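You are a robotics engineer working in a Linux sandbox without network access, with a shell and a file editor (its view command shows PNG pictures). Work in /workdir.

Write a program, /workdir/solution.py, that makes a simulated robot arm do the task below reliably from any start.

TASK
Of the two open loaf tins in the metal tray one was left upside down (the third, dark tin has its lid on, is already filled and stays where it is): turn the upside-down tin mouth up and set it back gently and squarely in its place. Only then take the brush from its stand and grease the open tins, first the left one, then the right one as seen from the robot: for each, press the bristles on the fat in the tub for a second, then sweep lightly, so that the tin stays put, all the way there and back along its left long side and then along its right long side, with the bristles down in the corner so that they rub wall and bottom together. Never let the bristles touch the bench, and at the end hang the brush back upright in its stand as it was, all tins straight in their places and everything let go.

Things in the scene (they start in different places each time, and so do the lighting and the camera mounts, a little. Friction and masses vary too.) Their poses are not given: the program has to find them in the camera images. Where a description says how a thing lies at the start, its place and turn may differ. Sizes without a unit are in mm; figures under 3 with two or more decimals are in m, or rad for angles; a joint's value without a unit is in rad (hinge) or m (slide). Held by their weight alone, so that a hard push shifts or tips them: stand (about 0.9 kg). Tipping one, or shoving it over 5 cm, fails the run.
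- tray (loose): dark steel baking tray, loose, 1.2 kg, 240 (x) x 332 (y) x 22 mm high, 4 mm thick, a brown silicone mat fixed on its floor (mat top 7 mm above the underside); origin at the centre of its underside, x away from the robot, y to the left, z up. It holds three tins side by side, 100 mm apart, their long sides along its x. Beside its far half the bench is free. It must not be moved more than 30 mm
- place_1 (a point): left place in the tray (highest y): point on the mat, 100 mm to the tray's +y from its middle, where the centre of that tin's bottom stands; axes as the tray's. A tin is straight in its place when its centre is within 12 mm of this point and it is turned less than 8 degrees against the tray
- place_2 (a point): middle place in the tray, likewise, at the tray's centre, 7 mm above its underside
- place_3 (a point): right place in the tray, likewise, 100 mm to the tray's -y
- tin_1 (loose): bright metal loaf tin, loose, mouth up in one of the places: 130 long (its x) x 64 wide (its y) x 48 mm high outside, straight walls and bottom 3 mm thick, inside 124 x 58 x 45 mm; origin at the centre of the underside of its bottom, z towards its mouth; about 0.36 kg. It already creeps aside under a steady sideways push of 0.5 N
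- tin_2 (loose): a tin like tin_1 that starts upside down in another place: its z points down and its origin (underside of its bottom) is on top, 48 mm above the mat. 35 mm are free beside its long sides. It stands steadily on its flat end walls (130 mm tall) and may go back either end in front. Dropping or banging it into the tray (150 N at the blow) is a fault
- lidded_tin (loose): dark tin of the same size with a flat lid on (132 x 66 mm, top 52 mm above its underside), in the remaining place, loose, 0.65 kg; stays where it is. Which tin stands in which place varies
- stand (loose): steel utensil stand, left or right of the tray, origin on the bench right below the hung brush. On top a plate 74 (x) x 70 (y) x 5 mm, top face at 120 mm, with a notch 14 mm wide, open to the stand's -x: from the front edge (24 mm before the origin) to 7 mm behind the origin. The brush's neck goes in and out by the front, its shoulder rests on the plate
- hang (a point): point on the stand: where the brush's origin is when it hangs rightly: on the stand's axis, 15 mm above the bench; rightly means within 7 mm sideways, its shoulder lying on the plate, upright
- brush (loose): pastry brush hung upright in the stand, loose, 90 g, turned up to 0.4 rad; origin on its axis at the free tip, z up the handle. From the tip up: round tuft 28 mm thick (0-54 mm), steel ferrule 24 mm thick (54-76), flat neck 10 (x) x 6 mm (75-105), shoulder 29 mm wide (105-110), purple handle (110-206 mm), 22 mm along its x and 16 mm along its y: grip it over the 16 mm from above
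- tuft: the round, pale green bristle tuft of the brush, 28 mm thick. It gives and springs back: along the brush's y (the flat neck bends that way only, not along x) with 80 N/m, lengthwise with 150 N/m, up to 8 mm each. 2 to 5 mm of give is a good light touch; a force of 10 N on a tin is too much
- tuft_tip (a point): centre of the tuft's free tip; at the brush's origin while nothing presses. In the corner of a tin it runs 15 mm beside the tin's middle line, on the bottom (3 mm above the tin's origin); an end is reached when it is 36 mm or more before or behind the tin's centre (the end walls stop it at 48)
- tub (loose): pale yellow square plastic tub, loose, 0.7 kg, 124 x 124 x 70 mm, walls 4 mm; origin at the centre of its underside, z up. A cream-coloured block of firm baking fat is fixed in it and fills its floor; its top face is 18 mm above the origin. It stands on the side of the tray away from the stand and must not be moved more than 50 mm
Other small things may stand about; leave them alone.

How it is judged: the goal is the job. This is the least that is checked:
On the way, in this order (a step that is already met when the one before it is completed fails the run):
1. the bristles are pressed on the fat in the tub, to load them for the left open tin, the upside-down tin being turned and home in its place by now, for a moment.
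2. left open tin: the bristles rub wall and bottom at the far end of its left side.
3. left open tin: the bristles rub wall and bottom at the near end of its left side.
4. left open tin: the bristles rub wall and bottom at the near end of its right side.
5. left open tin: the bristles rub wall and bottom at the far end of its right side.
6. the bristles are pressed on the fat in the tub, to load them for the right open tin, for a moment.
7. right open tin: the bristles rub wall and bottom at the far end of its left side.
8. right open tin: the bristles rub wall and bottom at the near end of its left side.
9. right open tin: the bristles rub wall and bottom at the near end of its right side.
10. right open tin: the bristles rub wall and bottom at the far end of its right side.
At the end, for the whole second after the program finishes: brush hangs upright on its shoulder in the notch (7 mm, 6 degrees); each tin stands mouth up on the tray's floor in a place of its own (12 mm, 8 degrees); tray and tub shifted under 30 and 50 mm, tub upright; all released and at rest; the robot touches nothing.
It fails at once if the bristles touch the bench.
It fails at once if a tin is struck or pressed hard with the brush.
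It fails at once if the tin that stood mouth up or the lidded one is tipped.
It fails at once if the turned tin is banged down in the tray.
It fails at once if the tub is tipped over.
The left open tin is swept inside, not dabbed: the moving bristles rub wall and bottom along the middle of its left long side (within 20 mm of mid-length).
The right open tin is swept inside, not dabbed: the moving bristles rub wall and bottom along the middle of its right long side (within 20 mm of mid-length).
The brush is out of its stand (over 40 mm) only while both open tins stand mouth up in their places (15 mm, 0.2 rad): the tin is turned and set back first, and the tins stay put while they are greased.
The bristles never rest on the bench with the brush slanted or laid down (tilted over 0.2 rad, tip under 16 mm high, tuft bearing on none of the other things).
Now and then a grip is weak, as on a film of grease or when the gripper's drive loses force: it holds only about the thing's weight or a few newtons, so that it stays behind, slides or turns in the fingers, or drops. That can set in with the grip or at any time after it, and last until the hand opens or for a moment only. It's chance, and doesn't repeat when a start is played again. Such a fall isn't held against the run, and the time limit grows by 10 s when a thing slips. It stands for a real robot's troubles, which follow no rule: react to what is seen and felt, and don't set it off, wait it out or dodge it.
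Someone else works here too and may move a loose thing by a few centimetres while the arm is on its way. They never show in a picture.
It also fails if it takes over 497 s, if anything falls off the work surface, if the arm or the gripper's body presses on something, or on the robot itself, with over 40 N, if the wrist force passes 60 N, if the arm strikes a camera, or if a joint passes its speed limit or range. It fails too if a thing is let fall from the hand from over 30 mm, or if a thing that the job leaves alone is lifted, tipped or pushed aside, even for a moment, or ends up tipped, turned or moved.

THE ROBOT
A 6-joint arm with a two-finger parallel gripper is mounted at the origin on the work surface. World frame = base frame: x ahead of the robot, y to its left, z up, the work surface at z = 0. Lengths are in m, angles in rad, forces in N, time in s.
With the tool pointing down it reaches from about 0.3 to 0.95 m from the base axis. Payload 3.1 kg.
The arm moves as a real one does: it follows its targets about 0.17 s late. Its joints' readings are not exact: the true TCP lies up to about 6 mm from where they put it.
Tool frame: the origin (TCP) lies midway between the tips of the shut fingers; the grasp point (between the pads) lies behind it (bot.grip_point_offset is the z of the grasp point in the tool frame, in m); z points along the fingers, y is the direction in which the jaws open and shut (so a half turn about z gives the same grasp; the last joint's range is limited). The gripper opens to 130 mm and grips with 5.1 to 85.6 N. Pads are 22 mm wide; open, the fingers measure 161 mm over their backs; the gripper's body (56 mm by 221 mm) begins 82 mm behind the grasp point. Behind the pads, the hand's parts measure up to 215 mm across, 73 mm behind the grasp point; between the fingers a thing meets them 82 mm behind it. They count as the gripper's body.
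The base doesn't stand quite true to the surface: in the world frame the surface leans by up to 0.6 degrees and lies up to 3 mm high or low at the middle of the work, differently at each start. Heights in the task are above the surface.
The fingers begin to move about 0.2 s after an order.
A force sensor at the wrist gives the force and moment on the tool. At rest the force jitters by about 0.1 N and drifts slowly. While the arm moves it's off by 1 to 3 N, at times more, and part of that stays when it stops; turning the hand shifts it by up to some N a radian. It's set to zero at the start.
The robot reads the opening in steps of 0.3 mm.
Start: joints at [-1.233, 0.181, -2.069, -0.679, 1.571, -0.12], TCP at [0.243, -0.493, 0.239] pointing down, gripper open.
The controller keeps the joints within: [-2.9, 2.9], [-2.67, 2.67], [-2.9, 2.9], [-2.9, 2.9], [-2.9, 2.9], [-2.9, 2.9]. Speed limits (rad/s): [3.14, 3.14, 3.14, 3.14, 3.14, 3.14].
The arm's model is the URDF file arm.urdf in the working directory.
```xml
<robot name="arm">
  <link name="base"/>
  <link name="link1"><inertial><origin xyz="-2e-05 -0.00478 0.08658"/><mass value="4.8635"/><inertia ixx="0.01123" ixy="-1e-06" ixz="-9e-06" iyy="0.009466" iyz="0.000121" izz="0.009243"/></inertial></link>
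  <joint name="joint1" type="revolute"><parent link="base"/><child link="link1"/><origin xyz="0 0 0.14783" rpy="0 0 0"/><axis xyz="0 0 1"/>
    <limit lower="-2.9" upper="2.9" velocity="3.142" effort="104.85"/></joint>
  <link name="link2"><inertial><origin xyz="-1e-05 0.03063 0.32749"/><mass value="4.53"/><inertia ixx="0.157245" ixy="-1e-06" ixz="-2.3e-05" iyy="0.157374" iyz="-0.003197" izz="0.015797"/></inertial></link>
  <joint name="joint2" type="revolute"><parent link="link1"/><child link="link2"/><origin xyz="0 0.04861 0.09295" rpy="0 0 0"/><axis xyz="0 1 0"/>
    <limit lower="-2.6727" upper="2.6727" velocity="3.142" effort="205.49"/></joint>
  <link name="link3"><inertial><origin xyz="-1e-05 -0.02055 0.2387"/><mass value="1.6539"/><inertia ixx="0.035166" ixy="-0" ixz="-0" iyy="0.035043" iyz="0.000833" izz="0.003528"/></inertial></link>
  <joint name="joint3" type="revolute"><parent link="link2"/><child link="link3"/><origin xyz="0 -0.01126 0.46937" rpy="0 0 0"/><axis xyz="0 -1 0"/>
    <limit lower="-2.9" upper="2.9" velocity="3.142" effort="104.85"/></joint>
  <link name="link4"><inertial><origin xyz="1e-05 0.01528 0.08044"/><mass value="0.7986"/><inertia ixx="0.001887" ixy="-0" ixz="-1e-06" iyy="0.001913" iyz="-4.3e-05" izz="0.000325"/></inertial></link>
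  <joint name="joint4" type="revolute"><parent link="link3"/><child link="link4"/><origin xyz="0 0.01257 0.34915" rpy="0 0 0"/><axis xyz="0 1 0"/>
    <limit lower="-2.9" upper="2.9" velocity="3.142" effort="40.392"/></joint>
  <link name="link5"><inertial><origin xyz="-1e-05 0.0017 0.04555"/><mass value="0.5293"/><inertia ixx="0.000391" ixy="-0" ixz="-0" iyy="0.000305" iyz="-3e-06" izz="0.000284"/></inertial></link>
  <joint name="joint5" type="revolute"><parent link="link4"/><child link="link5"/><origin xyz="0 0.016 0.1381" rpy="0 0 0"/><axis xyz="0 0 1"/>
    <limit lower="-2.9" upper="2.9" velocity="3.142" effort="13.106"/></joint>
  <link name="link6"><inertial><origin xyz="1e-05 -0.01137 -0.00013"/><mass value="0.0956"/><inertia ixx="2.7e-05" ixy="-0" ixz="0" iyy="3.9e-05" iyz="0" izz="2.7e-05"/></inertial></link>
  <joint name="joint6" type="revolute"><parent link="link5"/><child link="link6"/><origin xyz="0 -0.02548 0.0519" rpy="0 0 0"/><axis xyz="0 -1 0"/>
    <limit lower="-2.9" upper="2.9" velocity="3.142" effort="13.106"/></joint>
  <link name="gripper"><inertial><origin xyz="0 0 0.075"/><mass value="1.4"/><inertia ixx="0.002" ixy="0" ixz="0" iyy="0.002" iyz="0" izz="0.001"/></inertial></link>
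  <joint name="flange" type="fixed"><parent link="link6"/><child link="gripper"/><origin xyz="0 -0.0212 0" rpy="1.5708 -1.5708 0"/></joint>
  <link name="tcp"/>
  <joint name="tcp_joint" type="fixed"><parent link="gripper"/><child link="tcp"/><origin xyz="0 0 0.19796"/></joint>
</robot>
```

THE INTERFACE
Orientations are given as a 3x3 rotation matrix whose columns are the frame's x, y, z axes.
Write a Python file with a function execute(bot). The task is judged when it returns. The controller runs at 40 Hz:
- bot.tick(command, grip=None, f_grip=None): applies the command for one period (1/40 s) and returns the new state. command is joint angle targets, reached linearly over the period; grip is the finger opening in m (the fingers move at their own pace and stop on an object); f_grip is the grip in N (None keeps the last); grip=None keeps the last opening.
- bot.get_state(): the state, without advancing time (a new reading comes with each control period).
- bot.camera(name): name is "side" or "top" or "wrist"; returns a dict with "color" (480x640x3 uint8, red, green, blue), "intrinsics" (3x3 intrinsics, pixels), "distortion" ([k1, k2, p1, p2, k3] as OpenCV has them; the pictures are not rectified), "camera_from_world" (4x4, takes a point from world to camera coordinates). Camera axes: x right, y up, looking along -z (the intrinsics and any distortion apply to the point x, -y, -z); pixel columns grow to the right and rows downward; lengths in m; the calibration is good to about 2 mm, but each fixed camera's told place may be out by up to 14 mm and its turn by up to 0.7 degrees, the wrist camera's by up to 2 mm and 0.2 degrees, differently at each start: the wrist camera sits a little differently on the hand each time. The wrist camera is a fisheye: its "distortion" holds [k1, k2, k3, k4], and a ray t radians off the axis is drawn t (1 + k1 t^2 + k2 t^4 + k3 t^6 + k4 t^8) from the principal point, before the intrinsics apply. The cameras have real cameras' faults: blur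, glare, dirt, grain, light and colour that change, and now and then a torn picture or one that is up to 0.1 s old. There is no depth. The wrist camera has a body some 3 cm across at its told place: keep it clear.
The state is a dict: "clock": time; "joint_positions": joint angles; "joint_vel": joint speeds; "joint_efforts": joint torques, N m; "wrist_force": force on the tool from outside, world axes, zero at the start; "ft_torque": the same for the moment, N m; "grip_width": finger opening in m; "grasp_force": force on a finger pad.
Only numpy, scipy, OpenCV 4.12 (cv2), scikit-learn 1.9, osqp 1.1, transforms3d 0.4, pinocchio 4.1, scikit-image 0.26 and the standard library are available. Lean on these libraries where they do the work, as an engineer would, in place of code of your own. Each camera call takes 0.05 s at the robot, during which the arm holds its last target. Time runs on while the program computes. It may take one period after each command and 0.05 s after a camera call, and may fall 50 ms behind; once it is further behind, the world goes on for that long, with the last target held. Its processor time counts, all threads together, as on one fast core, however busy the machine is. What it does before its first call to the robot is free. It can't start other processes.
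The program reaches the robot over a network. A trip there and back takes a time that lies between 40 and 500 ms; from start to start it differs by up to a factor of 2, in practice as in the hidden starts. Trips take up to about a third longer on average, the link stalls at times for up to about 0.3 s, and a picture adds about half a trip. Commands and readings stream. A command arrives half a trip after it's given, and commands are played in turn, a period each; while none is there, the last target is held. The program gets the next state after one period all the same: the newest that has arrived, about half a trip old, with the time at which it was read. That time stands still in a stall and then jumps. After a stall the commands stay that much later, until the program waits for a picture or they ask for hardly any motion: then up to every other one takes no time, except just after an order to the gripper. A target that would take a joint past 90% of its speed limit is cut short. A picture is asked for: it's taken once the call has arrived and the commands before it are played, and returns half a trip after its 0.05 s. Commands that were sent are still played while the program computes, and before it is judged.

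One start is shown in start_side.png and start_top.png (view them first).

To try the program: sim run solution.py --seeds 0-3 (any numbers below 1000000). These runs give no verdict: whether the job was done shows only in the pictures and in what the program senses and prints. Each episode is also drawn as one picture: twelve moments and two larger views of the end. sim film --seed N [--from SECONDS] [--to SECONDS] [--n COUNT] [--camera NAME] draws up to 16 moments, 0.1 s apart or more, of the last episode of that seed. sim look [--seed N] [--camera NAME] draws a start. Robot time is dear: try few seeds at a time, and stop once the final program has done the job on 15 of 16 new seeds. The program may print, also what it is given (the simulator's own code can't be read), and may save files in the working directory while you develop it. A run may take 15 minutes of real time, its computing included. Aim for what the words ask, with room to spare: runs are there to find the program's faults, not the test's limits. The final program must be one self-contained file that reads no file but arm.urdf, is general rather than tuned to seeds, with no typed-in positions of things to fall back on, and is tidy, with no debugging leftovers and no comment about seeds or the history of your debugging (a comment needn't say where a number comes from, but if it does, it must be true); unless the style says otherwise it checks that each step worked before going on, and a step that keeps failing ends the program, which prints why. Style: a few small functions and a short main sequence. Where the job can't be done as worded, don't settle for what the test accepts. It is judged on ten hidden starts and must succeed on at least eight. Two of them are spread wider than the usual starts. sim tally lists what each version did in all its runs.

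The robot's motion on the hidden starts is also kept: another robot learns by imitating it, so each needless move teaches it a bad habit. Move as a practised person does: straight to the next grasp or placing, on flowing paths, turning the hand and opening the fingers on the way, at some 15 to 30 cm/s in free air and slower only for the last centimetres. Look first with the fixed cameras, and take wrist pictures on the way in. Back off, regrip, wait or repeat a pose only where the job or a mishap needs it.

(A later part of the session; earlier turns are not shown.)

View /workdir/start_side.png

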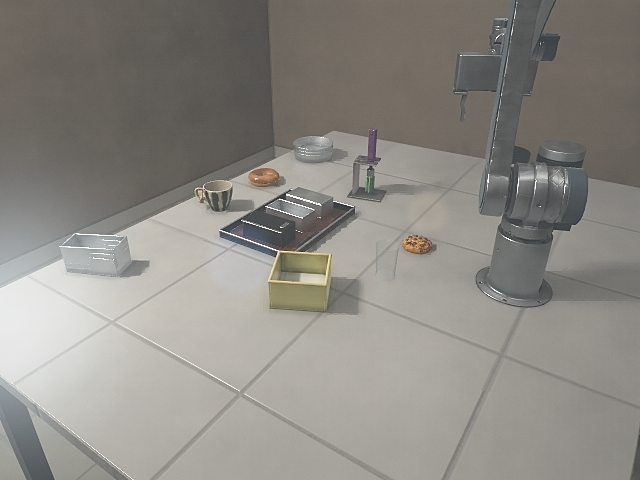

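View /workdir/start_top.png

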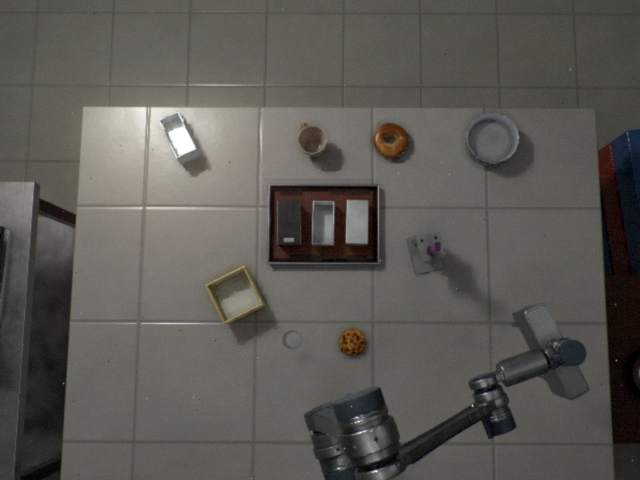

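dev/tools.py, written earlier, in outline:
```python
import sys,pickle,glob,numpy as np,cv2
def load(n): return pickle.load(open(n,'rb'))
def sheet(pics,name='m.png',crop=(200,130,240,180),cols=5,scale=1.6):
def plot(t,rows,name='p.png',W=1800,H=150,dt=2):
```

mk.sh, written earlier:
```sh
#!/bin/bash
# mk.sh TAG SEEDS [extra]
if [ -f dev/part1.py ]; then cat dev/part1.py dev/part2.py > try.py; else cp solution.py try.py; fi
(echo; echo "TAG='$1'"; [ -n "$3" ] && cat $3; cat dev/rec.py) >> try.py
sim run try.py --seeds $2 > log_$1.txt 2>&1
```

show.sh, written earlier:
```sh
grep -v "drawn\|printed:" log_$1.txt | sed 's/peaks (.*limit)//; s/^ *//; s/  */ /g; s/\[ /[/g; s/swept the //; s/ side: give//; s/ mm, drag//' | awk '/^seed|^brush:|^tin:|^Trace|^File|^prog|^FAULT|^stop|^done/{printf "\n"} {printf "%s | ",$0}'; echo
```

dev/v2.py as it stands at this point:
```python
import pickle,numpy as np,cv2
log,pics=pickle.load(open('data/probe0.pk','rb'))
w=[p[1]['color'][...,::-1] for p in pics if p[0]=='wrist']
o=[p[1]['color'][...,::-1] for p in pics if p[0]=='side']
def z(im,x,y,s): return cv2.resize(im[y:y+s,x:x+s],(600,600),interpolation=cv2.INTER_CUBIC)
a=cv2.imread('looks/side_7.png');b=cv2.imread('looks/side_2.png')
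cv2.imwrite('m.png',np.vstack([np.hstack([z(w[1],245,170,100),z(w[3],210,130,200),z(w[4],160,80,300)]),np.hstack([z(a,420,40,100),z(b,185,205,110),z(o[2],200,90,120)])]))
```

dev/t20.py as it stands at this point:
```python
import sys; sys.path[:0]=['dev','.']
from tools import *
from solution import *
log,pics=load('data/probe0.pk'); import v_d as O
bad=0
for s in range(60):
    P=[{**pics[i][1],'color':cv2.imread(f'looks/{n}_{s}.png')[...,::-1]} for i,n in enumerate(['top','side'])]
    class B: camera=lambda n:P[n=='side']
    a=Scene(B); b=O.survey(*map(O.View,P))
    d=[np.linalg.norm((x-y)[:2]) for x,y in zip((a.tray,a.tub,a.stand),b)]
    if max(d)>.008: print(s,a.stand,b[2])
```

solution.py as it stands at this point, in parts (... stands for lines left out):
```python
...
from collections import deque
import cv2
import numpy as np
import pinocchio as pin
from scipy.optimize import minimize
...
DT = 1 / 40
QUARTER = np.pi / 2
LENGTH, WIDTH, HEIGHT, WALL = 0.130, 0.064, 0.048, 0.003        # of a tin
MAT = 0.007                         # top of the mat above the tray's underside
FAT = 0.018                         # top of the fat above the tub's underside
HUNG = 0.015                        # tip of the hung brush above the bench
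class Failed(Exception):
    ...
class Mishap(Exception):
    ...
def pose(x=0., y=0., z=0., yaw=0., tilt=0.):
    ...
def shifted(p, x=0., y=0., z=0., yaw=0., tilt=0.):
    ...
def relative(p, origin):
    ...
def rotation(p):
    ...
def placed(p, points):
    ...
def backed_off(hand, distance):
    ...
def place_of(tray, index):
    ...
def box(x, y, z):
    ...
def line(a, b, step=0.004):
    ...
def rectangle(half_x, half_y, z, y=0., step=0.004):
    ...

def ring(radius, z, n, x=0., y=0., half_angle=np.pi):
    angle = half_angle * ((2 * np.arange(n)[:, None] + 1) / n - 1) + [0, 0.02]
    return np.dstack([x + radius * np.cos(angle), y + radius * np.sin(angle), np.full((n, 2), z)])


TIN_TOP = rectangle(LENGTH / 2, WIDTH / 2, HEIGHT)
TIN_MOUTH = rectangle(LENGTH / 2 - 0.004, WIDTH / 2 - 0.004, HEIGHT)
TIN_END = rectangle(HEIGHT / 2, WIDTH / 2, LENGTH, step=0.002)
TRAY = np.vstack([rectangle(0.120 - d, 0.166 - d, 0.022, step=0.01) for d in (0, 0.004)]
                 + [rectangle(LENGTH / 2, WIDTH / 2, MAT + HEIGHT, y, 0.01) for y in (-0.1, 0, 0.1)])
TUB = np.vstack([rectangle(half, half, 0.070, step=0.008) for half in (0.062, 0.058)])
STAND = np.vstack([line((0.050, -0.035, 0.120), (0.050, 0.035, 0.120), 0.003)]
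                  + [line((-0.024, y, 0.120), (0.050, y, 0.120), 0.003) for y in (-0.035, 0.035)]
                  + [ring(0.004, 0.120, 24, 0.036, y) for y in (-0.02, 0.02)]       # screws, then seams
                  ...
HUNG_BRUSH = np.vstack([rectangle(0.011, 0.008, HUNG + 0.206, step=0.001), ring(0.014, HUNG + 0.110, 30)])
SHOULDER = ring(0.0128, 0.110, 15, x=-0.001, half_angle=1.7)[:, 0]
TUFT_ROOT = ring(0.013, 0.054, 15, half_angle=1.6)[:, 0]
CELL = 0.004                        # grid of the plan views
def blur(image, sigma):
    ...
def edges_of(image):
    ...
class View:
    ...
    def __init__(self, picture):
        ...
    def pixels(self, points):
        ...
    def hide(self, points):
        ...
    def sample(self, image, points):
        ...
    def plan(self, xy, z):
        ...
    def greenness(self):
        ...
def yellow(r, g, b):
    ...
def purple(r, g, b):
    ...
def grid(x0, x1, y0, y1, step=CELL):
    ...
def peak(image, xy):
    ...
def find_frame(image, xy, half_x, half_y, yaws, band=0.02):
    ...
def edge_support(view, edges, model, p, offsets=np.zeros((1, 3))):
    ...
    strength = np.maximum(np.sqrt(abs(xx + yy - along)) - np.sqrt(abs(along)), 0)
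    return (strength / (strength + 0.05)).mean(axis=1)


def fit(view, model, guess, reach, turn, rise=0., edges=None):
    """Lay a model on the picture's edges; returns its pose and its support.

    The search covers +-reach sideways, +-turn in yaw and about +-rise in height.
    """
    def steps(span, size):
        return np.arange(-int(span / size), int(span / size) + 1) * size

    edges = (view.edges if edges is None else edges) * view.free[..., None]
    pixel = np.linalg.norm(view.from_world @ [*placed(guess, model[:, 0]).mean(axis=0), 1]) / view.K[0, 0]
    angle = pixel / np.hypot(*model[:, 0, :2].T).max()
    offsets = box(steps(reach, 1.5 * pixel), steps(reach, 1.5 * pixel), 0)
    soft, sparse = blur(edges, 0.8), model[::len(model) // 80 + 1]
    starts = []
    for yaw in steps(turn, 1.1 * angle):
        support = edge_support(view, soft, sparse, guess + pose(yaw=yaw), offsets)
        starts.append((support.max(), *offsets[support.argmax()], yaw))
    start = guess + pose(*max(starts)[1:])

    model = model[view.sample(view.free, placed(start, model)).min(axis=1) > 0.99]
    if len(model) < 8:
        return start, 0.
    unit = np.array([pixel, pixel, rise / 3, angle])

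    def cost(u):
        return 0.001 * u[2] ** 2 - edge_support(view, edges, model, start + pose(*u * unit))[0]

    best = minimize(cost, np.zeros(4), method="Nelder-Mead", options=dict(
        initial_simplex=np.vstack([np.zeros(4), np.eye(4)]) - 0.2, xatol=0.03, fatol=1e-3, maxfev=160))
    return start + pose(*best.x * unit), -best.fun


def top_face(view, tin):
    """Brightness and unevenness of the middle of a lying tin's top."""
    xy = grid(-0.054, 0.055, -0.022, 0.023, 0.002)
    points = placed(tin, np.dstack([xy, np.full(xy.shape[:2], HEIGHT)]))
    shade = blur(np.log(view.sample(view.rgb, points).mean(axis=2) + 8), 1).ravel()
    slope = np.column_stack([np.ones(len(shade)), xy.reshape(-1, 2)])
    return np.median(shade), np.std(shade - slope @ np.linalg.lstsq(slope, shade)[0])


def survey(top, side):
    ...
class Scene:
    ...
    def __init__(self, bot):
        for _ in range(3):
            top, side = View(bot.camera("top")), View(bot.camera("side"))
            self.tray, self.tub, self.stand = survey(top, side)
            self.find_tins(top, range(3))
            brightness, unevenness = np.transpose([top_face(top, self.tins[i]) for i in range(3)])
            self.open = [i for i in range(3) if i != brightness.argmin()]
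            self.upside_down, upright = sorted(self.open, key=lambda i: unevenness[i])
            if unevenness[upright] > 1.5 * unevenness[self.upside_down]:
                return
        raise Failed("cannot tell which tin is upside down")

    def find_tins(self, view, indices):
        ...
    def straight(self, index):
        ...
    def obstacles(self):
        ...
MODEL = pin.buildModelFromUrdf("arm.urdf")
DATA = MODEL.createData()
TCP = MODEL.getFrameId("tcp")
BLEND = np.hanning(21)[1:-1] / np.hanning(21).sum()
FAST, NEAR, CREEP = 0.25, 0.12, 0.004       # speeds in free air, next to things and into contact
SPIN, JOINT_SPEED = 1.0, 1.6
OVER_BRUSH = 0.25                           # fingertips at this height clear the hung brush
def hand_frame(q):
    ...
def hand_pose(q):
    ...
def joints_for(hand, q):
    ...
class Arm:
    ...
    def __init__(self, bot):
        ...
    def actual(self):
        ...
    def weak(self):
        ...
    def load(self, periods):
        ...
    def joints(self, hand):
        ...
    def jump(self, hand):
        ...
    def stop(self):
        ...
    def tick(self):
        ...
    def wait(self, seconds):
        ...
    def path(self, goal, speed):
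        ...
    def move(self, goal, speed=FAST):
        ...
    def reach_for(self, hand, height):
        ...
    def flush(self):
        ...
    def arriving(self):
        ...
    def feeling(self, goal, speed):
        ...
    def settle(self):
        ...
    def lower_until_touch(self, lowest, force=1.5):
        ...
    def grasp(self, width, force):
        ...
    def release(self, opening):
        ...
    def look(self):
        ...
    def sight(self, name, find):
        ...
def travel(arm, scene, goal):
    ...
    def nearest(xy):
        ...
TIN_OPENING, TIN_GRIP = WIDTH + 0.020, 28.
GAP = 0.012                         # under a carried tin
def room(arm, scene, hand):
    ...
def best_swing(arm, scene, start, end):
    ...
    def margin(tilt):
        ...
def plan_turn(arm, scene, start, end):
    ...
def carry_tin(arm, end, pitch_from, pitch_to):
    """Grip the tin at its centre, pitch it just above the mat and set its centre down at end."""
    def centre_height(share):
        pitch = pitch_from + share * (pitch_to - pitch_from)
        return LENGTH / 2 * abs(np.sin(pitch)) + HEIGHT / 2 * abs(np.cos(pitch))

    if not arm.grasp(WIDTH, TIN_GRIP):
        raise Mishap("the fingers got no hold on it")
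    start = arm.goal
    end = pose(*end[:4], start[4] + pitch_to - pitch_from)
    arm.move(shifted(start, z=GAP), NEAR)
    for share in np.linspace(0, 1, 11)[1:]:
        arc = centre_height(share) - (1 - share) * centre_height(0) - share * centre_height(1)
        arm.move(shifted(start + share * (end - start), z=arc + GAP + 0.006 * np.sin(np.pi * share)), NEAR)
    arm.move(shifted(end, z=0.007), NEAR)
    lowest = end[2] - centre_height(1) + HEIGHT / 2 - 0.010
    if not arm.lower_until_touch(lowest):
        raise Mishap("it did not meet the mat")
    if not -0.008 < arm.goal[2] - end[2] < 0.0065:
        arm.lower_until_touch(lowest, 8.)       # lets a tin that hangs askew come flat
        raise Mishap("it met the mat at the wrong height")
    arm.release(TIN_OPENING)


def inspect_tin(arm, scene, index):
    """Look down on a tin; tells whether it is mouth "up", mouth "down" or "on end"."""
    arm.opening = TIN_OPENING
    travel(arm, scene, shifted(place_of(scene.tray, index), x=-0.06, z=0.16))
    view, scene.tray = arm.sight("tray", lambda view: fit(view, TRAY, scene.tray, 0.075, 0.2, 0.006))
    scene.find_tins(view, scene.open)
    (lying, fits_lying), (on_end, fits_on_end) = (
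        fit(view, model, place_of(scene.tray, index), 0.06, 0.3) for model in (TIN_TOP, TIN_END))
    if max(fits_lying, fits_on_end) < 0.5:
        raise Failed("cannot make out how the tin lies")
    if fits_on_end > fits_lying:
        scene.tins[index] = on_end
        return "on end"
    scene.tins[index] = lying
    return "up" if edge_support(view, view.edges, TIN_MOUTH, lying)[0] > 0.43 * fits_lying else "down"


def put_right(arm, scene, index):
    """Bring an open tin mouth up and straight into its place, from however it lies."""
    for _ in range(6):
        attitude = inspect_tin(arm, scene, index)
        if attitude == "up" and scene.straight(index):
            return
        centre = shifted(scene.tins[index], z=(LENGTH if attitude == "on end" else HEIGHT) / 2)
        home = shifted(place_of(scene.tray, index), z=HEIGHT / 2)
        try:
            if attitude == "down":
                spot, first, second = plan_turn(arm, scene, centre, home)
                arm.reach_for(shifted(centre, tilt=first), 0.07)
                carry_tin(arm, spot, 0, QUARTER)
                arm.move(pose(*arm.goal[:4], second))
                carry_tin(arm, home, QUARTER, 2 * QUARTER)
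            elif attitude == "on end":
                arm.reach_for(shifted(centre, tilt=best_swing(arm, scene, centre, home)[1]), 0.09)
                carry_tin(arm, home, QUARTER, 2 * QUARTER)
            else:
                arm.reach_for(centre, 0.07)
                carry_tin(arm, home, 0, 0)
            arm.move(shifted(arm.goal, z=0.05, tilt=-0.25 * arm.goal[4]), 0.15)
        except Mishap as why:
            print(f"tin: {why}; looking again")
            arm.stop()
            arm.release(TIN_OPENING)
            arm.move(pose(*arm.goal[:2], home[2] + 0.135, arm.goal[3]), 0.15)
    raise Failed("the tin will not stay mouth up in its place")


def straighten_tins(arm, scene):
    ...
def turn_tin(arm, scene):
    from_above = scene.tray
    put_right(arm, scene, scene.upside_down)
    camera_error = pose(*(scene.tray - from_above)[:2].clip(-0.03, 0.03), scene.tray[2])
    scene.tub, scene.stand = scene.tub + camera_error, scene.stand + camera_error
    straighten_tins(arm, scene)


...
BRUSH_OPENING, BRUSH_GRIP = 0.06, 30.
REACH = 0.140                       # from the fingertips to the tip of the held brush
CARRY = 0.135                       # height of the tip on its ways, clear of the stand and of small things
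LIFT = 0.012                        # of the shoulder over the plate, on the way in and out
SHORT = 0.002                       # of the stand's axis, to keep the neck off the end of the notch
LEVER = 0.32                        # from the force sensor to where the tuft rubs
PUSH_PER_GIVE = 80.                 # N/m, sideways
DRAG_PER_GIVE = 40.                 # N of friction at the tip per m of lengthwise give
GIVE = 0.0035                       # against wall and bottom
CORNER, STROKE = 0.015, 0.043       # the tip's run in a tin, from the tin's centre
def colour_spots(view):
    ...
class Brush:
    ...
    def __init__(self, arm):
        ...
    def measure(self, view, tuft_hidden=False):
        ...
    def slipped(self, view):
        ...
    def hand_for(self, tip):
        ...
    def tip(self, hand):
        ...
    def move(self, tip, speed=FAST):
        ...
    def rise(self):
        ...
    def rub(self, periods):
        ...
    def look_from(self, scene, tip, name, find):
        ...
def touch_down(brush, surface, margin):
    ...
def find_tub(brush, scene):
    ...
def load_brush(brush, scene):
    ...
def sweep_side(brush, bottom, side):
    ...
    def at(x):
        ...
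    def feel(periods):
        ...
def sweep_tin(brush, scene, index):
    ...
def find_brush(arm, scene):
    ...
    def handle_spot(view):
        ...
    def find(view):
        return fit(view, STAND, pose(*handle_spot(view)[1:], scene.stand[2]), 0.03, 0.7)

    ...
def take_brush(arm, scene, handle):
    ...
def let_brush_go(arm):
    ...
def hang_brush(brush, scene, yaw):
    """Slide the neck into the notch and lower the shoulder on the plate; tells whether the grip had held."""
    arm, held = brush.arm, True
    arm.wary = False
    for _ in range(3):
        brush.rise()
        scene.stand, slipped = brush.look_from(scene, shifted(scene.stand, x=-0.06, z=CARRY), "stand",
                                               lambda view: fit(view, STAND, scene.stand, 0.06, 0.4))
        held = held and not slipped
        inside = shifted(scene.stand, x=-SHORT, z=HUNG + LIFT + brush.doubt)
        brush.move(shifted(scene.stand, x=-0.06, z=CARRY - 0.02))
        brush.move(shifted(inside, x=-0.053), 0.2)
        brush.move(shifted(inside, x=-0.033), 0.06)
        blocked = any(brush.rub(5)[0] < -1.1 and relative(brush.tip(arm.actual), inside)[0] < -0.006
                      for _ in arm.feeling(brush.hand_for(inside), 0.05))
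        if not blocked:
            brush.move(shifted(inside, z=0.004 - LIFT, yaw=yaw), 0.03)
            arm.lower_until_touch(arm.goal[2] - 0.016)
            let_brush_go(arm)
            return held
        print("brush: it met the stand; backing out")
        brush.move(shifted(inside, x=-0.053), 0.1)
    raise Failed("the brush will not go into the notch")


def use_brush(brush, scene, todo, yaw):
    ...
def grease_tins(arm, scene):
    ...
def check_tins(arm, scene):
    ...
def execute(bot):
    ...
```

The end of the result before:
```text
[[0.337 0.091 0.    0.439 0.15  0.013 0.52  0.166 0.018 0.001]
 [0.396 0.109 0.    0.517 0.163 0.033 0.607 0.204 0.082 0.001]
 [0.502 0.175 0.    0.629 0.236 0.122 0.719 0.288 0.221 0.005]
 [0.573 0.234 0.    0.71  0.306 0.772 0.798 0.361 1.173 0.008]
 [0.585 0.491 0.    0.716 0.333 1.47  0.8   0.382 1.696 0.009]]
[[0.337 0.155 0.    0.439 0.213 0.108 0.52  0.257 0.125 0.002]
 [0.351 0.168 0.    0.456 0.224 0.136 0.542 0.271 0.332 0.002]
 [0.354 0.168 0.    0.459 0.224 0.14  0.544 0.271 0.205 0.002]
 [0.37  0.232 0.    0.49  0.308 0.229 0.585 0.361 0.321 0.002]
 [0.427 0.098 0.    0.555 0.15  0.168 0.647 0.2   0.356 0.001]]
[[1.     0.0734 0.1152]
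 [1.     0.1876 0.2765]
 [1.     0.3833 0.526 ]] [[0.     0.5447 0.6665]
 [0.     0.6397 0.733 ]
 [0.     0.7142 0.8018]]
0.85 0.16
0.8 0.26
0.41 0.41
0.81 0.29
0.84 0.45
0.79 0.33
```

```bash
cd /workdir; cat > dev/t23.py <<'E'
import sys; sys.path[:0]=['dev','.']
from tools import *
from solution import *
exec(open('dev/t22.py').read().split('def one')[0].split('Pool\n')[1])
M=[]
lab={'f1':[1,1,0],'f2':[1,0,0],'f3':[1,1,1,0]}
for n in sorted(glob.glob('data/[bcdf]*_*')):
    log,pics=load(n); I=[p for p in pics if 'inspect' in p[3]]
    for j,(nm,p,i,who) in enumerate(I):
        v,h=mk(p,i,log); t,q=fit(v,TIN_TOP,shifted(pose(*h[:2],.009,h[3]),x=.06),.07,.2)
        if q<.65: continue
        down=lab[n[5:7]][j] if n[5]=='f' else j==0
        xy=grid(-.058,.0581,-.02,.021,.001); sh=v.sample(np.log(v.rgb.mean(2)+20),placed(t,np.dstack([xy,np.full(xy.shape[:2],HEIGHT)])))
        prof=cv2.GaussianBlur(sh.mean(1)[:,None],(1,0),0,sigmaY=1).ravel(); d2=prof-cv2.GaussianBlur(prof[:,None],(1,0),0,sigmaY=4).ravel()
        ends=lambda d:[line((s*(.065-d),-.024,HEIGHT),(s*(.065-d),.024,HEIGHT),.003) for s in (1,-1)]
        E=np.array([[edge_support(v,v.edges*4,m,t)[0] for m in ends(d)] for d in np.arange(.006,.02,.001)]).max(0)
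        M.append([down,edge_support(v,v.edges,TIN_MOUTH,t)[0]/q,abs(d2).max(),E.mean(),E.min(),top_face(v,t)[1]])
M=np.array(M,float); print(len(M))
for d in (1,0): print(np.percentile(M[M[:,0]==d],[0,10,50,90,100],axis=0))
E
python3 dev/t23.py
```

```text
54
[[1.     0.0734 0.0021 0.0107 0.0041 0.0067]
 [1.     0.1097 0.004  0.0191 0.0053 0.0158]
 [1.     0.1732 0.0081 0.0416 0.0257 0.0308]
 [1.     0.3    0.0134 0.1096 0.0602 0.043 ]
 [1.     0.3833 0.0218 0.1765 0.146  0.049 ]]
[[0.     0.4546 0.0924 0.6706 0.5005 0.0913]
 [0.     0.5563 0.1138 0.6986 0.6034 0.0982]
 [0.     0.6454 0.164  0.7604 0.6824 0.1665]
 [0.     0.6925 0.2331 0.8147 0.7707 0.2284]
 [0.     0.7152 0.2629 0.8582 0.8361 0.2559]]
```

```bash
cd /workdir; python3 - <<'E'
p=open('solution.py').read()
def rep(a,b):
    global p
    assert p.count(a)==1,a
    p=p.replace(a,b)
rep("TIN_MOUTH = rectangle(LENGTH / 2 - 0.004, WIDTH / 2 - 0.004, HEIGHT)\n","")
rep("The search covers +-reach sideways, +-turn","The search covers +-reach (one figure, or along and across), +-turn")
rep("    offsets = box(steps(reach, 1.5 * pixel), steps(reach, 1.5 * pixel), 0)\n","    offsets = box(*(steps(span, 1.5 * pixel) for span in np.broadcast_to(reach, 2)), 0) @ rotation(guess).T\n")
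rep('''def top_face(view, tin):''','''def fit_stand(view, guess, reach, turn):
    """Bright steel on a pale bench has faint edges, so they are strengthened."""
    return fit(view, STAND, guess, reach, turn, edges=4 * view.edges)


def is_open(view, tin):
    """A tin that is mouth up shows cross edges just inside both ends; its bottom shows none."""
    support = []
    for end in (-1, 1):
        edge = line((end * LENGTH / 2, -0.024, HEIGHT), (end * LENGTH / 2, 0.024, HEIGHT), 0.003)
        inwards = np.outer(-end * np.arange(0.006, 0.02, 0.001), rotation(tin)[:, 0])
        support.append(edge_support(view, 4 * view.edges, edge, tin, inwards).max())
    return np.mean(support) > 0.42


def top_face(view, tin):''')
rep('''"up" if edge_support(view, view.edges, TIN_MOUTH, lying)[0] > 0.43 * fits_lying else "down"''','''"up" if is_open(view, lying) else "down"''')
rep("index), 0.06, 0.3) for","index), (0.085, 0.035), 0.3) for")
rep("fit(view, STAND, pose(*handle_spot","fit_stand(view, pose(*handle_spot")
rep("fit(view, STAND, scene.stand, 0.06","fit_stand(view, scene.stand, 0.06")
rep("np.median(shade), np.std","np.percentile(shade, 70), np.std")
rep("arm.move(shifted(end, z=0.007), NEAR)","arm.move(shifted(end, z=0.008), NEAR)")
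rep("< 0.0065:","< 0.0075:")
rep('''from however it lies."""
    for _ in range(6):
        attitude = inspect_tin(arm, scene, index)
        if attitude == "up" and scene.straight(index):
            return
''','''from however it lies; tells whether it had to."""
    for tries in range(6):
        attitude = inspect_tin(arm, scene, index)
        if attitude == "up" and scene.straight(index):
            return tries > 0
''')
rep('''    put_right(arm, scene, scene.upside_down)
''','''    if not any(put_right(arm, scene, index) for index in scene.flattest_first):
        raise Failed("neither open tin is upside down")
''')
rep('''            self.upside_down, upright = sorted(self.open, key=lambda i: unevenness[i])
            if unevenness[upright] > 1.5 * unevenness[self.upside_down]:
                return
        raise Failed("cannot tell which tin is upside down")
''','''            self.flattest_first = sorted(self.open, key=lambda i: unevenness[i])
            if brightness[self.open].min() > brightness.min() + 0.15:
                return
        raise Failed("cannot tell which tin is the dark one")
''')
open('solution.py','w').write(p)
E
cat > dev/t24.py <<'E'
import sys; sys.path[:0]=['dev','.']
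from tools import *
from solution import *
log,pics=load('data/probe0.pk'); R=[]
for s in range(60):
    P=[{**pics[i][1],'color':cv2.imread(f'looks/{n}_{s}.png')[...,::-1]} for i,n in enumerate(['top','side'])]
    class B: camera=lambda n:P[n=='side']
    a=Scene(B); f=np.array([top_face(View(P[0]),a.tins[i]) for i in range(3)]); R.append([np.diff(np.sort(f[:,0]))[0],f[a.flattest_first[1],1]/f[a.flattest_first[0],1]])
print(np.sort(R,axis=0)[:4].T)
E
python3 dev/t24.py; ./mk.sh g 26-35 dev/instr.py; bash show.sh g
```

```text
[[0.442  0.4876 0.595  0.629 ]
 [2.7888 3.2222 3.4808 3.5176]]

seed 26: ran (7.17 s, 0.79 s of it while the program computed) | : {'wrist_N': 2.0, 'joint_speed': 0.18} | tray [21 -9 0 1] 0.62 | 
Traceback (most recent call last): | 
File "/workdir/try.py", line 975, in execute | try: _execute(r) | ~~~~~~~~^^^ | 
File "/workdir/try.py", line 922, in execute | turn_tin(arm, scene) | ~~~~~~~~^^^^^^^^^^^^ | 
File "/workdir/try.py", line 622, in turn_tin | if not any(put_right(arm, scene, index) for index in scene.flattest_first): | ~~~^^^^^^^^^^^^^^^^^^^^^^^^^^^^^^^^^^^^^^^^^^^^^^^^^^^^^^^^^^^^^^^^ | 
File "/workdir/try.py", line 622, in <genexpr> | if not any(put_right(arm, scene, index) for index in scene.flattest_first): | ~~~~~~~~~^^^^^^^^^^^^^^^^^^^ | 
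File "/workdir/try.py", line 587, in put_right | attitude = inspect_tin(arm, scene, index) | 
File "/workdir/try.py", line 957, in inspect_tin | r=_on(*a); print(_T(),r); return r | 
File "/workdir/try.py", line 573, in inspect_tin | (lying, fits_lying), (on_end, fits_on_end) = ( | ^^^^^^^^^^^^^^^^^^^^^^^^^^^^^^^^^^^^^^^^^^ | 
File "/workdir/try.py", line 574, in <genexpr> | fit(view, model, place_of(scene.tray, index), (0.085, 0.035), 0.3) for model in (TIN_TOP, TIN_END)) | ~~~^^^^^^^^^^^^^^^^^^^^^^^^^^^^^^^^^^^^^^^^^^^^^^^^^^^^^^^^^^^^^^^ | 
File "/workdir/try.py", line 939, in fit | if _A and (m is not TIN_TOP or reach>.03 or len(v.k)==5): print(_N[id(m)],(relative(p,g)[[0,1,2,3]]*[1e3,1e3,1e3,100]).round().astype(int),round(q,2)) | ^^^^^^^^^ | TypeError: '>' not supported between instances of 'tuple' and 'float' |  | data/g_fea8c84d.pk | 
seed 27: ran (7.11 s, 0.72 s of it while the program computed) | : {'wrist_N': 2.21, 'joint_speed': 0.15} | tray [-8 6 3 -1] 0.73 | 
Traceback (most recent call last): | 
File "/workdir/try.py", line 975, in execute | try: _execute(r) | ~~~~~~~~^^^ | 
File "/workdir/try.py", line 922, in execute | turn_tin(arm, scene) | ~~~~~~~~^^^^^^^^^^^^ | 
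File "/workdir/try.py", line 622, in turn_tin | if not any(put_right(arm, scene, index) for index in scene.flattest_first): | ~~~^^^^^^^^^^^^^^^^^^^^^^^^^^^^^^^^^^^^^^^^^^^^^^^^^^^^^^^^^^^^^^^^ | 
File "/workdir/try.py", line 622, in <genexpr> | if not any(put_right(arm, scene, index) for index in scene.flattest_first): | ~~~~~~~~~^^^^^^^^^^^^^^^^^^^ | 
File "/workdir/try.py", line 587, in put_right | attitude = inspect_tin(arm, scene, index) | 
File "/workdir/try.py", line 957, in inspect_tin | r=_on(*a); print(_T(),r); return r | 
File "/workdir/try.py", line 573, in inspect_tin | (lying, fits_lying), (on_end, fits_on_end) = ( | ^^^^^^^^^^^^^^^^^^^^^^^^^^^^^^^^^^^^^^^^^^ | 
File "/workdir/try.py", line 574, in <genexpr> | fit(view, model, place_of(scene.tray, index), (0.085, 0.035), 0.3) for model in (TIN_TOP, TIN_END)) | ~~~^^^^^^^^^^^^^^^^^^^^^^^^^^^^^^^^^^^^^^^^^^^^^^^^^^^^^^^^^^^^^^^ | 
File "/workdir/try.py", line 939, in fit | if _A and (m is not TIN_TOP or reach>.03 or len(v.k)==5): print(_N[id(m)],(relative(p,g)[[0,1,2,3]]*[1e3,1e3,1e3,100]).round().astype(int),round(q,2)) | ^^^^^^^^^ | TypeError: '>' not supported between instances of 'tuple' and 'float' |  | data/g_fea4a3e4.pk | 
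seed 28: ran (7.67 s, 0.73 s of it while the program computed) | : {'wrist_N': 1.88, 'joint_speed': 0.2} | tray [11 -16 6 -1] 0.7 | 
Traceback (most recent call last): | 
File "/workdir/try.py", line 975, in execute | try: _execute(r) | ~~~~~~~~^^^ | 
File "/workdir/try.py", line 922, in execute | turn_tin(arm, scene) | ~~~~~~~~^^^^^^^^^^^^ | 
File "/workdir/try.py", line 622, in turn_tin | if not any(put_right(arm, scene, index) for index in scene.flattest_first): | ~~~^^^^^^^^^^^^^^^^^^^^^^^^^^^^^^^^^^^^^^^^^^^^^^^^^^^^^^^^^^^^^^^^ | 
File "/workdir/try.py", line 622, in <genexpr> | if not any(put_right(arm, scene, index) for index in scene.flattest_first): | ~~~~~~~~~^^^^^^^^^^^^^^^^^^^ | 
File "/workdir/try.py", line 587, in put_right | attitude = inspect_tin(arm, scene, index) | 
File "/workdir/try.py", line 957, in inspect_tin | r=_on(*a); print(_T(),r); return r | 
File "/workdir/try.py", line 573, in inspect_tin | (lying, fits_lying), (on_end, fits_on_end) = ( | ^^^^^^^^^^^^^^^^^^^^^^^^^^^^^^^^^^^^^^^^^^ | 
File "/workdir/try.py", line 574, in <genexpr> | fit(view, model, place_of(scene.tray, index), (0.085, 0.035), 0.3) for model in (TIN_TOP, TIN_END)) | ~~~^^^^^^^^^^^^^^^^^^^^^^^^^^^^^^^^^^^^^^^^^^^^^^^^^^^^^^^^^^^^^^^ | 
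File "/workdir/try.py", line 939, in fit | if _A and (m is not TIN_TOP or reach>.03 or len(v.k)==5): print(_N[id(m)],(relative(p,g)[[0,1,2,3]]*[1e3,1e3,1e3,100]).round().astype(int),round(q,2)) | ^^^^^^^^^ | TypeError: '>' not supported between instances of 'tuple' and 'float' |  | data/g_fea64957.pk | 
seed 29: ran (7.81 s, 0.77 s of it while the program computed) | : {'wrist_N': 2.19, 'joint_speed': 0.17} | tray [9 -2 3 -2] 0.75 | 
Traceback (most recent call last): | 
File "/workdir/try.py", line 975, in execute | try: _execute(r) | ~~~~~~~~^^^ | 
File "/workdir/try.py", line 922, in execute | turn_tin(arm, scene) | ~~~~~~~~^^^^^^^^^^^^ | 
File "/workdir/try.py", line 622, in turn_tin | if not any(put_right(arm, scene, index) for index in scene.flattest_first): | ~~~^^^^^^^^^^^^^^^^^^^^^^^^^^^^^^^^^^^^^^^^^^^^^^^^^^^^^^^^^^^^^^^^ | 
File "/workdir/try.py", line 622, in <genexpr> | if not any(put_right(arm, scene, index) for index in scene.flattest_first): | ~~~~~~~~~^^^^^^^^^^^^^^^^^^^ | 
File "/workdir/try.py", line 587, in put_right | attitude = inspect_tin(arm, scene, index) | 
File "/workdir/try.py", line 957, in inspect_tin | r=_on(*a); print(_T(),r); return r | 
File "/workdir/try.py", line 573, in inspect_tin | (lying, fits_lying), (on_end, fits_on_end) = ( | ^^^^^^^^^^^^^^^^^^^^^^^^^^^^^^^^^^^^^^^^^^ | 
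File "/workdir/try.py", line 574, in <genexpr> | fit(view, model, place_of(scene.tray, index), (0.085, 0.035), 0.3) for model in (TIN_TOP, TIN_END)) | ~~~^^^^^^^^^^^^^^^^^^^^^^^^^^^^^^^^^^^^^^^^^^^^^^^^^^^^^^^^^^^^^^^ | 
File "/workdir/try.py", line 939, in fit | if _A and (m is not TIN_TOP or reach>.03 or len(v.k)==5): print(_N[id(m)],(relative(p,g)[[0,1,2,3]]*[1e3,1e3,1e3,100]).round().astype(int),round(q,2)) | ^^^^^^^^^ | TypeError: '>' not supported between instances of 'tuple' and 'float' |  | data/g_fead95d6.pk | 
seed 30: ran (7.12 s, 0.7 s of it while the program computed) | : {'wrist_N': 2.14, 'joint_speed': 0.17} | tray [18 1 0 0] 0.79 | 
Traceback (most recent call last): | 
File "/workdir/try.py", line 975, in execute | try: _execute(r) | ~~~~~~~~^^^ | 
File "/workdir/try.py", line 922, in execute | turn_tin(arm, scene) | ~~~~~~~~^^^^^^^^^^^^ | 
File "/workdir/try.py", line 622, in turn_tin | if not any(put_right(arm, scene, index) for index in scene.flattest_first): | ~~~^^^^^^^^^^^^^^^^^^^^^^^^^^^^^^^^^^^^^^^^^^^^^^^^^^^^^^^^^^^^^^^^ | 
File "/workdir/try.py", line 622, in <genexpr> | if not any(put_right(arm, scene, index) for index in scene.flattest_first): | ~~~~~~~~~^^^^^^^^^^^^^^^^^^^ | 
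File "/workdir/try.py", line 587, in put_right | attitude = inspect_tin(arm, scene, index) | 
File "/workdir/try.py", line 957, in inspect_tin | r=_on(*a); print(_T(),r); return r | 
File "/workdir/try.py", line 573, in inspect_tin | (lying, fits_lying), (on_end, fits_on_end) = ( | ^^^^^^^^^^^^^^^^^^^^^^^^^^^^^^^^^^^^^^^^^^ | 
File "/workdir/try.py", line 574, in <genexpr> | fit(view, model, place_of(scene.tray, index), (0.085, 0.035), 0.3) for model in (TIN_TOP, TIN_END)) | ~~~^^^^^^^^^^^^^^^^^^^^^^^^^^^^^^^^^^^^^^^^^^^^^^^^^^^^^^^^^^^^^^^ | 
File "/workdir/try.py", line 939, in fit | if _A and (m is not TIN_TOP or reach>.03 or len(v.k)==5): print(_N[id(m)],(relative(p,g)[[0,1,2,3]]*[1e3,1e3,1e3,100]).round().astype(int),round(q,2)) | ^^^^^^^^^ | TypeError: '>' not supported between instances of 'tuple' and 'float' |  | data/g_feabf41d.pk | 
seed 31: ran (6.94 s, 0.72 s of it while the program computed) | : {'wrist_N': 2.5, 'joint_speed': 0.17} | tray [-15 -9 4 0] 0.69 | 
Traceback (most recent call last): | 
File "/workdir/try.py", line 975, in execute | try: _execute(r) | ~~~~~~~~^^^ | 
File "/workdir/try.py", line 922, in execute | turn_tin(arm, scene) | ~~~~~~~~^^^^^^^^^^^^ | 
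File "/workdir/try.py", line 622, in turn_tin | if not any(put_right(arm, scene, index) for index in scene.flattest_first): | ~~~^^^^^^^^^^^^^^^^^^^^^^^^^^^^^^^^^^^^^^^^^^^^^^^^^^^^^^^^^^^^^^^^ | 
File "/workdir/try.py", line 622, in <genexpr> | if not any(put_right(arm, scene, index) for index in scene.flattest_first): | ~~~~~~~~~^^^^^^^^^^^^^^^^^^^ | 
File "/workdir/try.py", line 587, in put_right | attitude = inspect_tin(arm, scene, index) | 
File "/workdir/try.py", line 957, in inspect_tin | r=_on(*a); print(_T(),r); return r | 
File "/workdir/try.py", line 573, in inspect_tin | (lying, fits_lying), (on_end, fits_on_end) = ( | ^^^^^^^^^^^^^^^^^^^^^^^^^^^^^^^^^^^^^^^^^^ | 
File "/workdir/try.py", line 574, in <genexpr> | fit(view, model, place_of(scene.tray, index), (0.085, 0.035), 0.3) for model in (TIN_TOP, TIN_END)) | ~~~^^^^^^^^^^^^^^^^^^^^^^^^^^^^^^^^^^^^^^^^^^^^^^^^^^^^^^^^^^^^^^^ | 
File "/workdir/try.py", line 939, in fit | if _A and (m is not TIN_TOP or reach>.03 or len(v.k)==5): print(_N[id(m)],(relative(p,g)[[0,1,2,3]]*[1e3,1e3,1e3,100]).round().astype(int),round(q,2)) | ^^^^^^^^^ | TypeError: '>' not supported between instances of 'tuple' and 'float' |  | data/g_fe9f5fa0.pk | 
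seed 32: ran (6.69 s, 0.62 s of it while the program computed) | : {'wrist_N': 2.47, 'joint_speed': 0.19} | tray [6 -29 4 0] 0.81 | 
Traceback (most recent call last): | 
File "/workdir/try.py", line 975, in execute | try: _execute(r) | ~~~~~~~~^^^ | 
File "/workdir/try.py", line 922, in execute | turn_tin(arm, scene) | ~~~~~~~~^^^^^^^^^^^^ | 
File "/workdir/try.py", line 622, in turn_tin | if not any(put_right(arm, scene, index) for index in scene.flattest_first): | ~~~^^^^^^^^^^^^^^^^^^^^^^^^^^^^^^^^^^^^^^^^^^^^^^^^^^^^^^^^^^^^^^^^ | 
File "/workdir/try.py", line 622, in <genexpr> | if not any(put_right(arm, scene, index) for index in scene.flattest_first): | ~~~~~~~~~^^^^^^^^^^^^^^^^^^^ | 
File "/workdir/try.py", line 587, in put_right | attitude = inspect_tin(arm, scene, index) | 
File "/workdir/try.py", line 957, in inspect_tin | r=_on(*a); print(_T(),r); return r | 
File "/workdir/try.py", line 573, in inspect_tin | (lying, fits_lying), (on_end, fits_on_end) = ( | ^^^^^^^^^^^^^^^^^^^^^^^^^^^^^^^^^^^^^^^^^^ | 
File "/workdir/try.py", line 574, in <genexpr> | fit(view, model, place_of(scene.tray, index), (0.085, 0.035), 0.3) for model in (TIN_TOP, TIN_END)) | ~~~^^^^^^^^^^^^^^^^^^^^^^^^^^^^^^^^^^^^^^^^^^^^^^^^^^^^^^^^^^^^^^^ | 
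File "/workdir/try.py", line 939, in fit | if _A and (m is not TIN_TOP or reach>.03 or len(v.k)==5): print(_N[id(m)],(relative(p,g)[[0,1,2,3]]*[1e3,1e3,1e3,100]).round().astype(int),round(q,2)) | ^^^^^^^^^ | TypeError: '>' not supported between instances of 'tuple' and 'float' |  | data/g_feaeb951.pk | 
seed 33: ran (7.56 s, 0.78 s of it while the program computed) | : {'wrist_N': 2.2, 'joint_speed': 0.17} | tray [7 1 1 0] 0.8 | 
Traceback (most recent call last): | 
File "/workdir/try.py", line 975, in execute | try: _execute(r) | ~~~~~~~~^^^ | 
File "/workdir/try.py", line 922, in execute | turn_tin(arm, scene) | ~~~~~~~~^^^^^^^^^^^^ | 
File "/workdir/try.py", line 622, in turn_tin | if not any(put_right(arm, scene, index) for index in scene.flattest_first): | ~~~^^^^^^^^^^^^^^^^^^^^^^^^^^^^^^^^^^^^^^^^^^^^^^^^^^^^^^^^^^^^^^^^ | 
File "/workdir/try.py", line 622, in <genexpr> | if not any(put_right(arm, scene, index) for index in scene.flattest_first): | ~~~~~~~~~^^^^^^^^^^^^^^^^^^^ | 
File "/workdir/try.py", line 587, in put_right | attitude = inspect_tin(arm, scene, index) | 
File "/workdir/try.py", line 957, in inspect_tin | r=_on(*a); print(_T(),r); return r | 
File "/workdir/try.py", line 573, in inspect_tin | (lying, fits_lying), (on_end, fits_on_end) = ( | ^^^^^^^^^^^^^^^^^^^^^^^^^^^^^^^^^^^^^^^^^^ | 
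File "/workdir/try.py", line 574, in <genexpr> | fit(view, model, place_of(scene.tray, index), (0.085, 0.035), 0.3) for model in (TIN_TOP, TIN_END)) | ~~~^^^^^^^^^^^^^^^^^^^^^^^^^^^^^^^^^^^^^^^^^^^^^^^^^^^^^^^^^^^^^^^ | 
File "/workdir/try.py", line 939, in fit | if _A and (m is not TIN_TOP or reach>.03 or len(v.k)==5): print(_N[id(m)],(relative(p,g)[[0,1,2,3]]*[1e3,1e3,1e3,100]).round().astype(int),round(q,2)) | ^^^^^^^^^ | TypeError: '>' not supported between instances of 'tuple' and 'float' |  | data/g_fea9fa68.pk | 
seed 34: ran (6.67 s, 0.72 s of it while the program computed) | : {'wrist_N': 1.58, 'joint_speed': 0.21} | tray [3 11 0 1] 0.79 | 
Traceback (most recent call last): | 
File "/workdir/try.py", line 975, in execute | try: _execute(r) | ~~~~~~~~^^^ | 
File "/workdir/try.py", line 922, in execute | turn_tin(arm, scene) | ~~~~~~~~^^^^^^^^^^^^ | 
File "/workdir/try.py", line 622, in turn_tin | if not any(put_right(arm, scene, index) for index in scene.flattest_first): | ~~~^^^^^^^^^^^^^^^^^^^^^^^^^^^^^^^^^^^^^^^^^^^^^^^^^^^^^^^^^^^^^^^^ | 
File "/workdir/try.py", line 622, in <genexpr> | if not any(put_right(arm, scene, index) for index in scene.flattest_first): | ~~~~~~~~~^^^^^^^^^^^^^^^^^^^ | 
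File "/workdir/try.py", line 587, in put_right | attitude = inspect_tin(arm, scene, index) | 
File "/workdir/try.py", line 957, in inspect_tin | r=_on(*a); print(_T(),r); return r | 
File "/workdir/try.py", line 573, in inspect_tin | (lying, fits_lying), (on_end, fits_on_end) = ( | ^^^^^^^^^^^^^^^^^^^^^^^^^^^^^^^^^^^^^^^^^^ | 
File "/workdir/try.py", line 574, in <genexpr> | fit(view, model, place_of(scene.tray, index), (0.085, 0.035), 0.3) for model in (TIN_TOP, TIN_END)) | ~~~^^^^^^^^^^^^^^^^^^^^^^^^^^^^^^^^^^^^^^^^^^^^^^^^^^^^^^^^^^^^^^^ | 
File "/workdir/try.py", line 939, in fit | if _A and (m is not TIN_TOP or reach>.03 or len(v.k)==5): print(_N[id(m)],(relative(p,g)[[0,1,2,3]]*[1e3,1e3,1e3,100]).round().astype(int),round(q,2)) | ^^^^^^^^^ | TypeError: '>' not supported between instances of 'tuple' and 'float' |  | data/g_fea1a692.pk | 
seed 35: ran (7.16 s, 0.75 s of it while the program computed) | : {'wrist_N': 2.33, 'joint_speed': 0.2} | tray [1 -4 0 0] 0.74 | 
Traceback (most recent call last): | 
File "/workdir/try.py", line 975, in execute | try: _execute(r) | ~~~~~~~~^^^ | 
File "/workdir/try.py", line 922, in execute | turn_tin(arm, scene) | ~~~~~~~~^^^^^^^^^^^^ | 
File "/workdir/try.py", line 622, in turn_tin | if not any(put_right(arm, scene, index) for index in scene.flattest_first): | ~~~^^^^^^^^^^^^^^^^^^^^^^^^^^^^^^^^^^^^^^^^^^^^^^^^^^^^^^^^^^^^^^^^ | 
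File "/workdir/try.py", line 622, in <genexpr> | if not any(put_right(arm, scene, index) for index in scene.flattest_first): | ~~~~~~~~~^^^^^^^^^^^^^^^^^^^ | 
File "/workdir/try.py", line 587, in put_right | attitude = inspect_tin(arm, scene, index) | 
File "/workdir/try.py", line 957, in inspect_tin | r=_on(*a); print(_T(),r); return r | 
File "/workdir/try.py", line 573, in inspect_tin | (lying, fits_lying), (on_end, fits_on_end) = ( | ^^^^^^^^^^^^^^^^^^^^^^^^^^^^^^^^^^^^^^^^^^ | 
File "/workdir/try.py", line 574, in <genexpr> | fit(view, model, place_of(scene.tray, index), (0.085, 0.035), 0.3) for model in (TIN_TOP, TIN_END)) | ~~~^^^^^^^^^^^^^^^^^^^^^^^^^^^^^^^^^^^^^^^^^^^^^^^^^^^^^^^^^^^^^^^ | 
File "/workdir/try.py", line 939, in fit | if _A and (m is not TIN_TOP or reach>.03 or len(v.k)==5): print(_N[id(m)],(relative(p,g)[[0,1,2,3]]*[1e3,1e3,1e3,100]).round().astype(int),round(q,2)) | ^^^^^^^^^ | TypeError: '>' not supported between instances of 'tuple' and 'float' |  | data/g_fea9346b.pk | 10 run |
```

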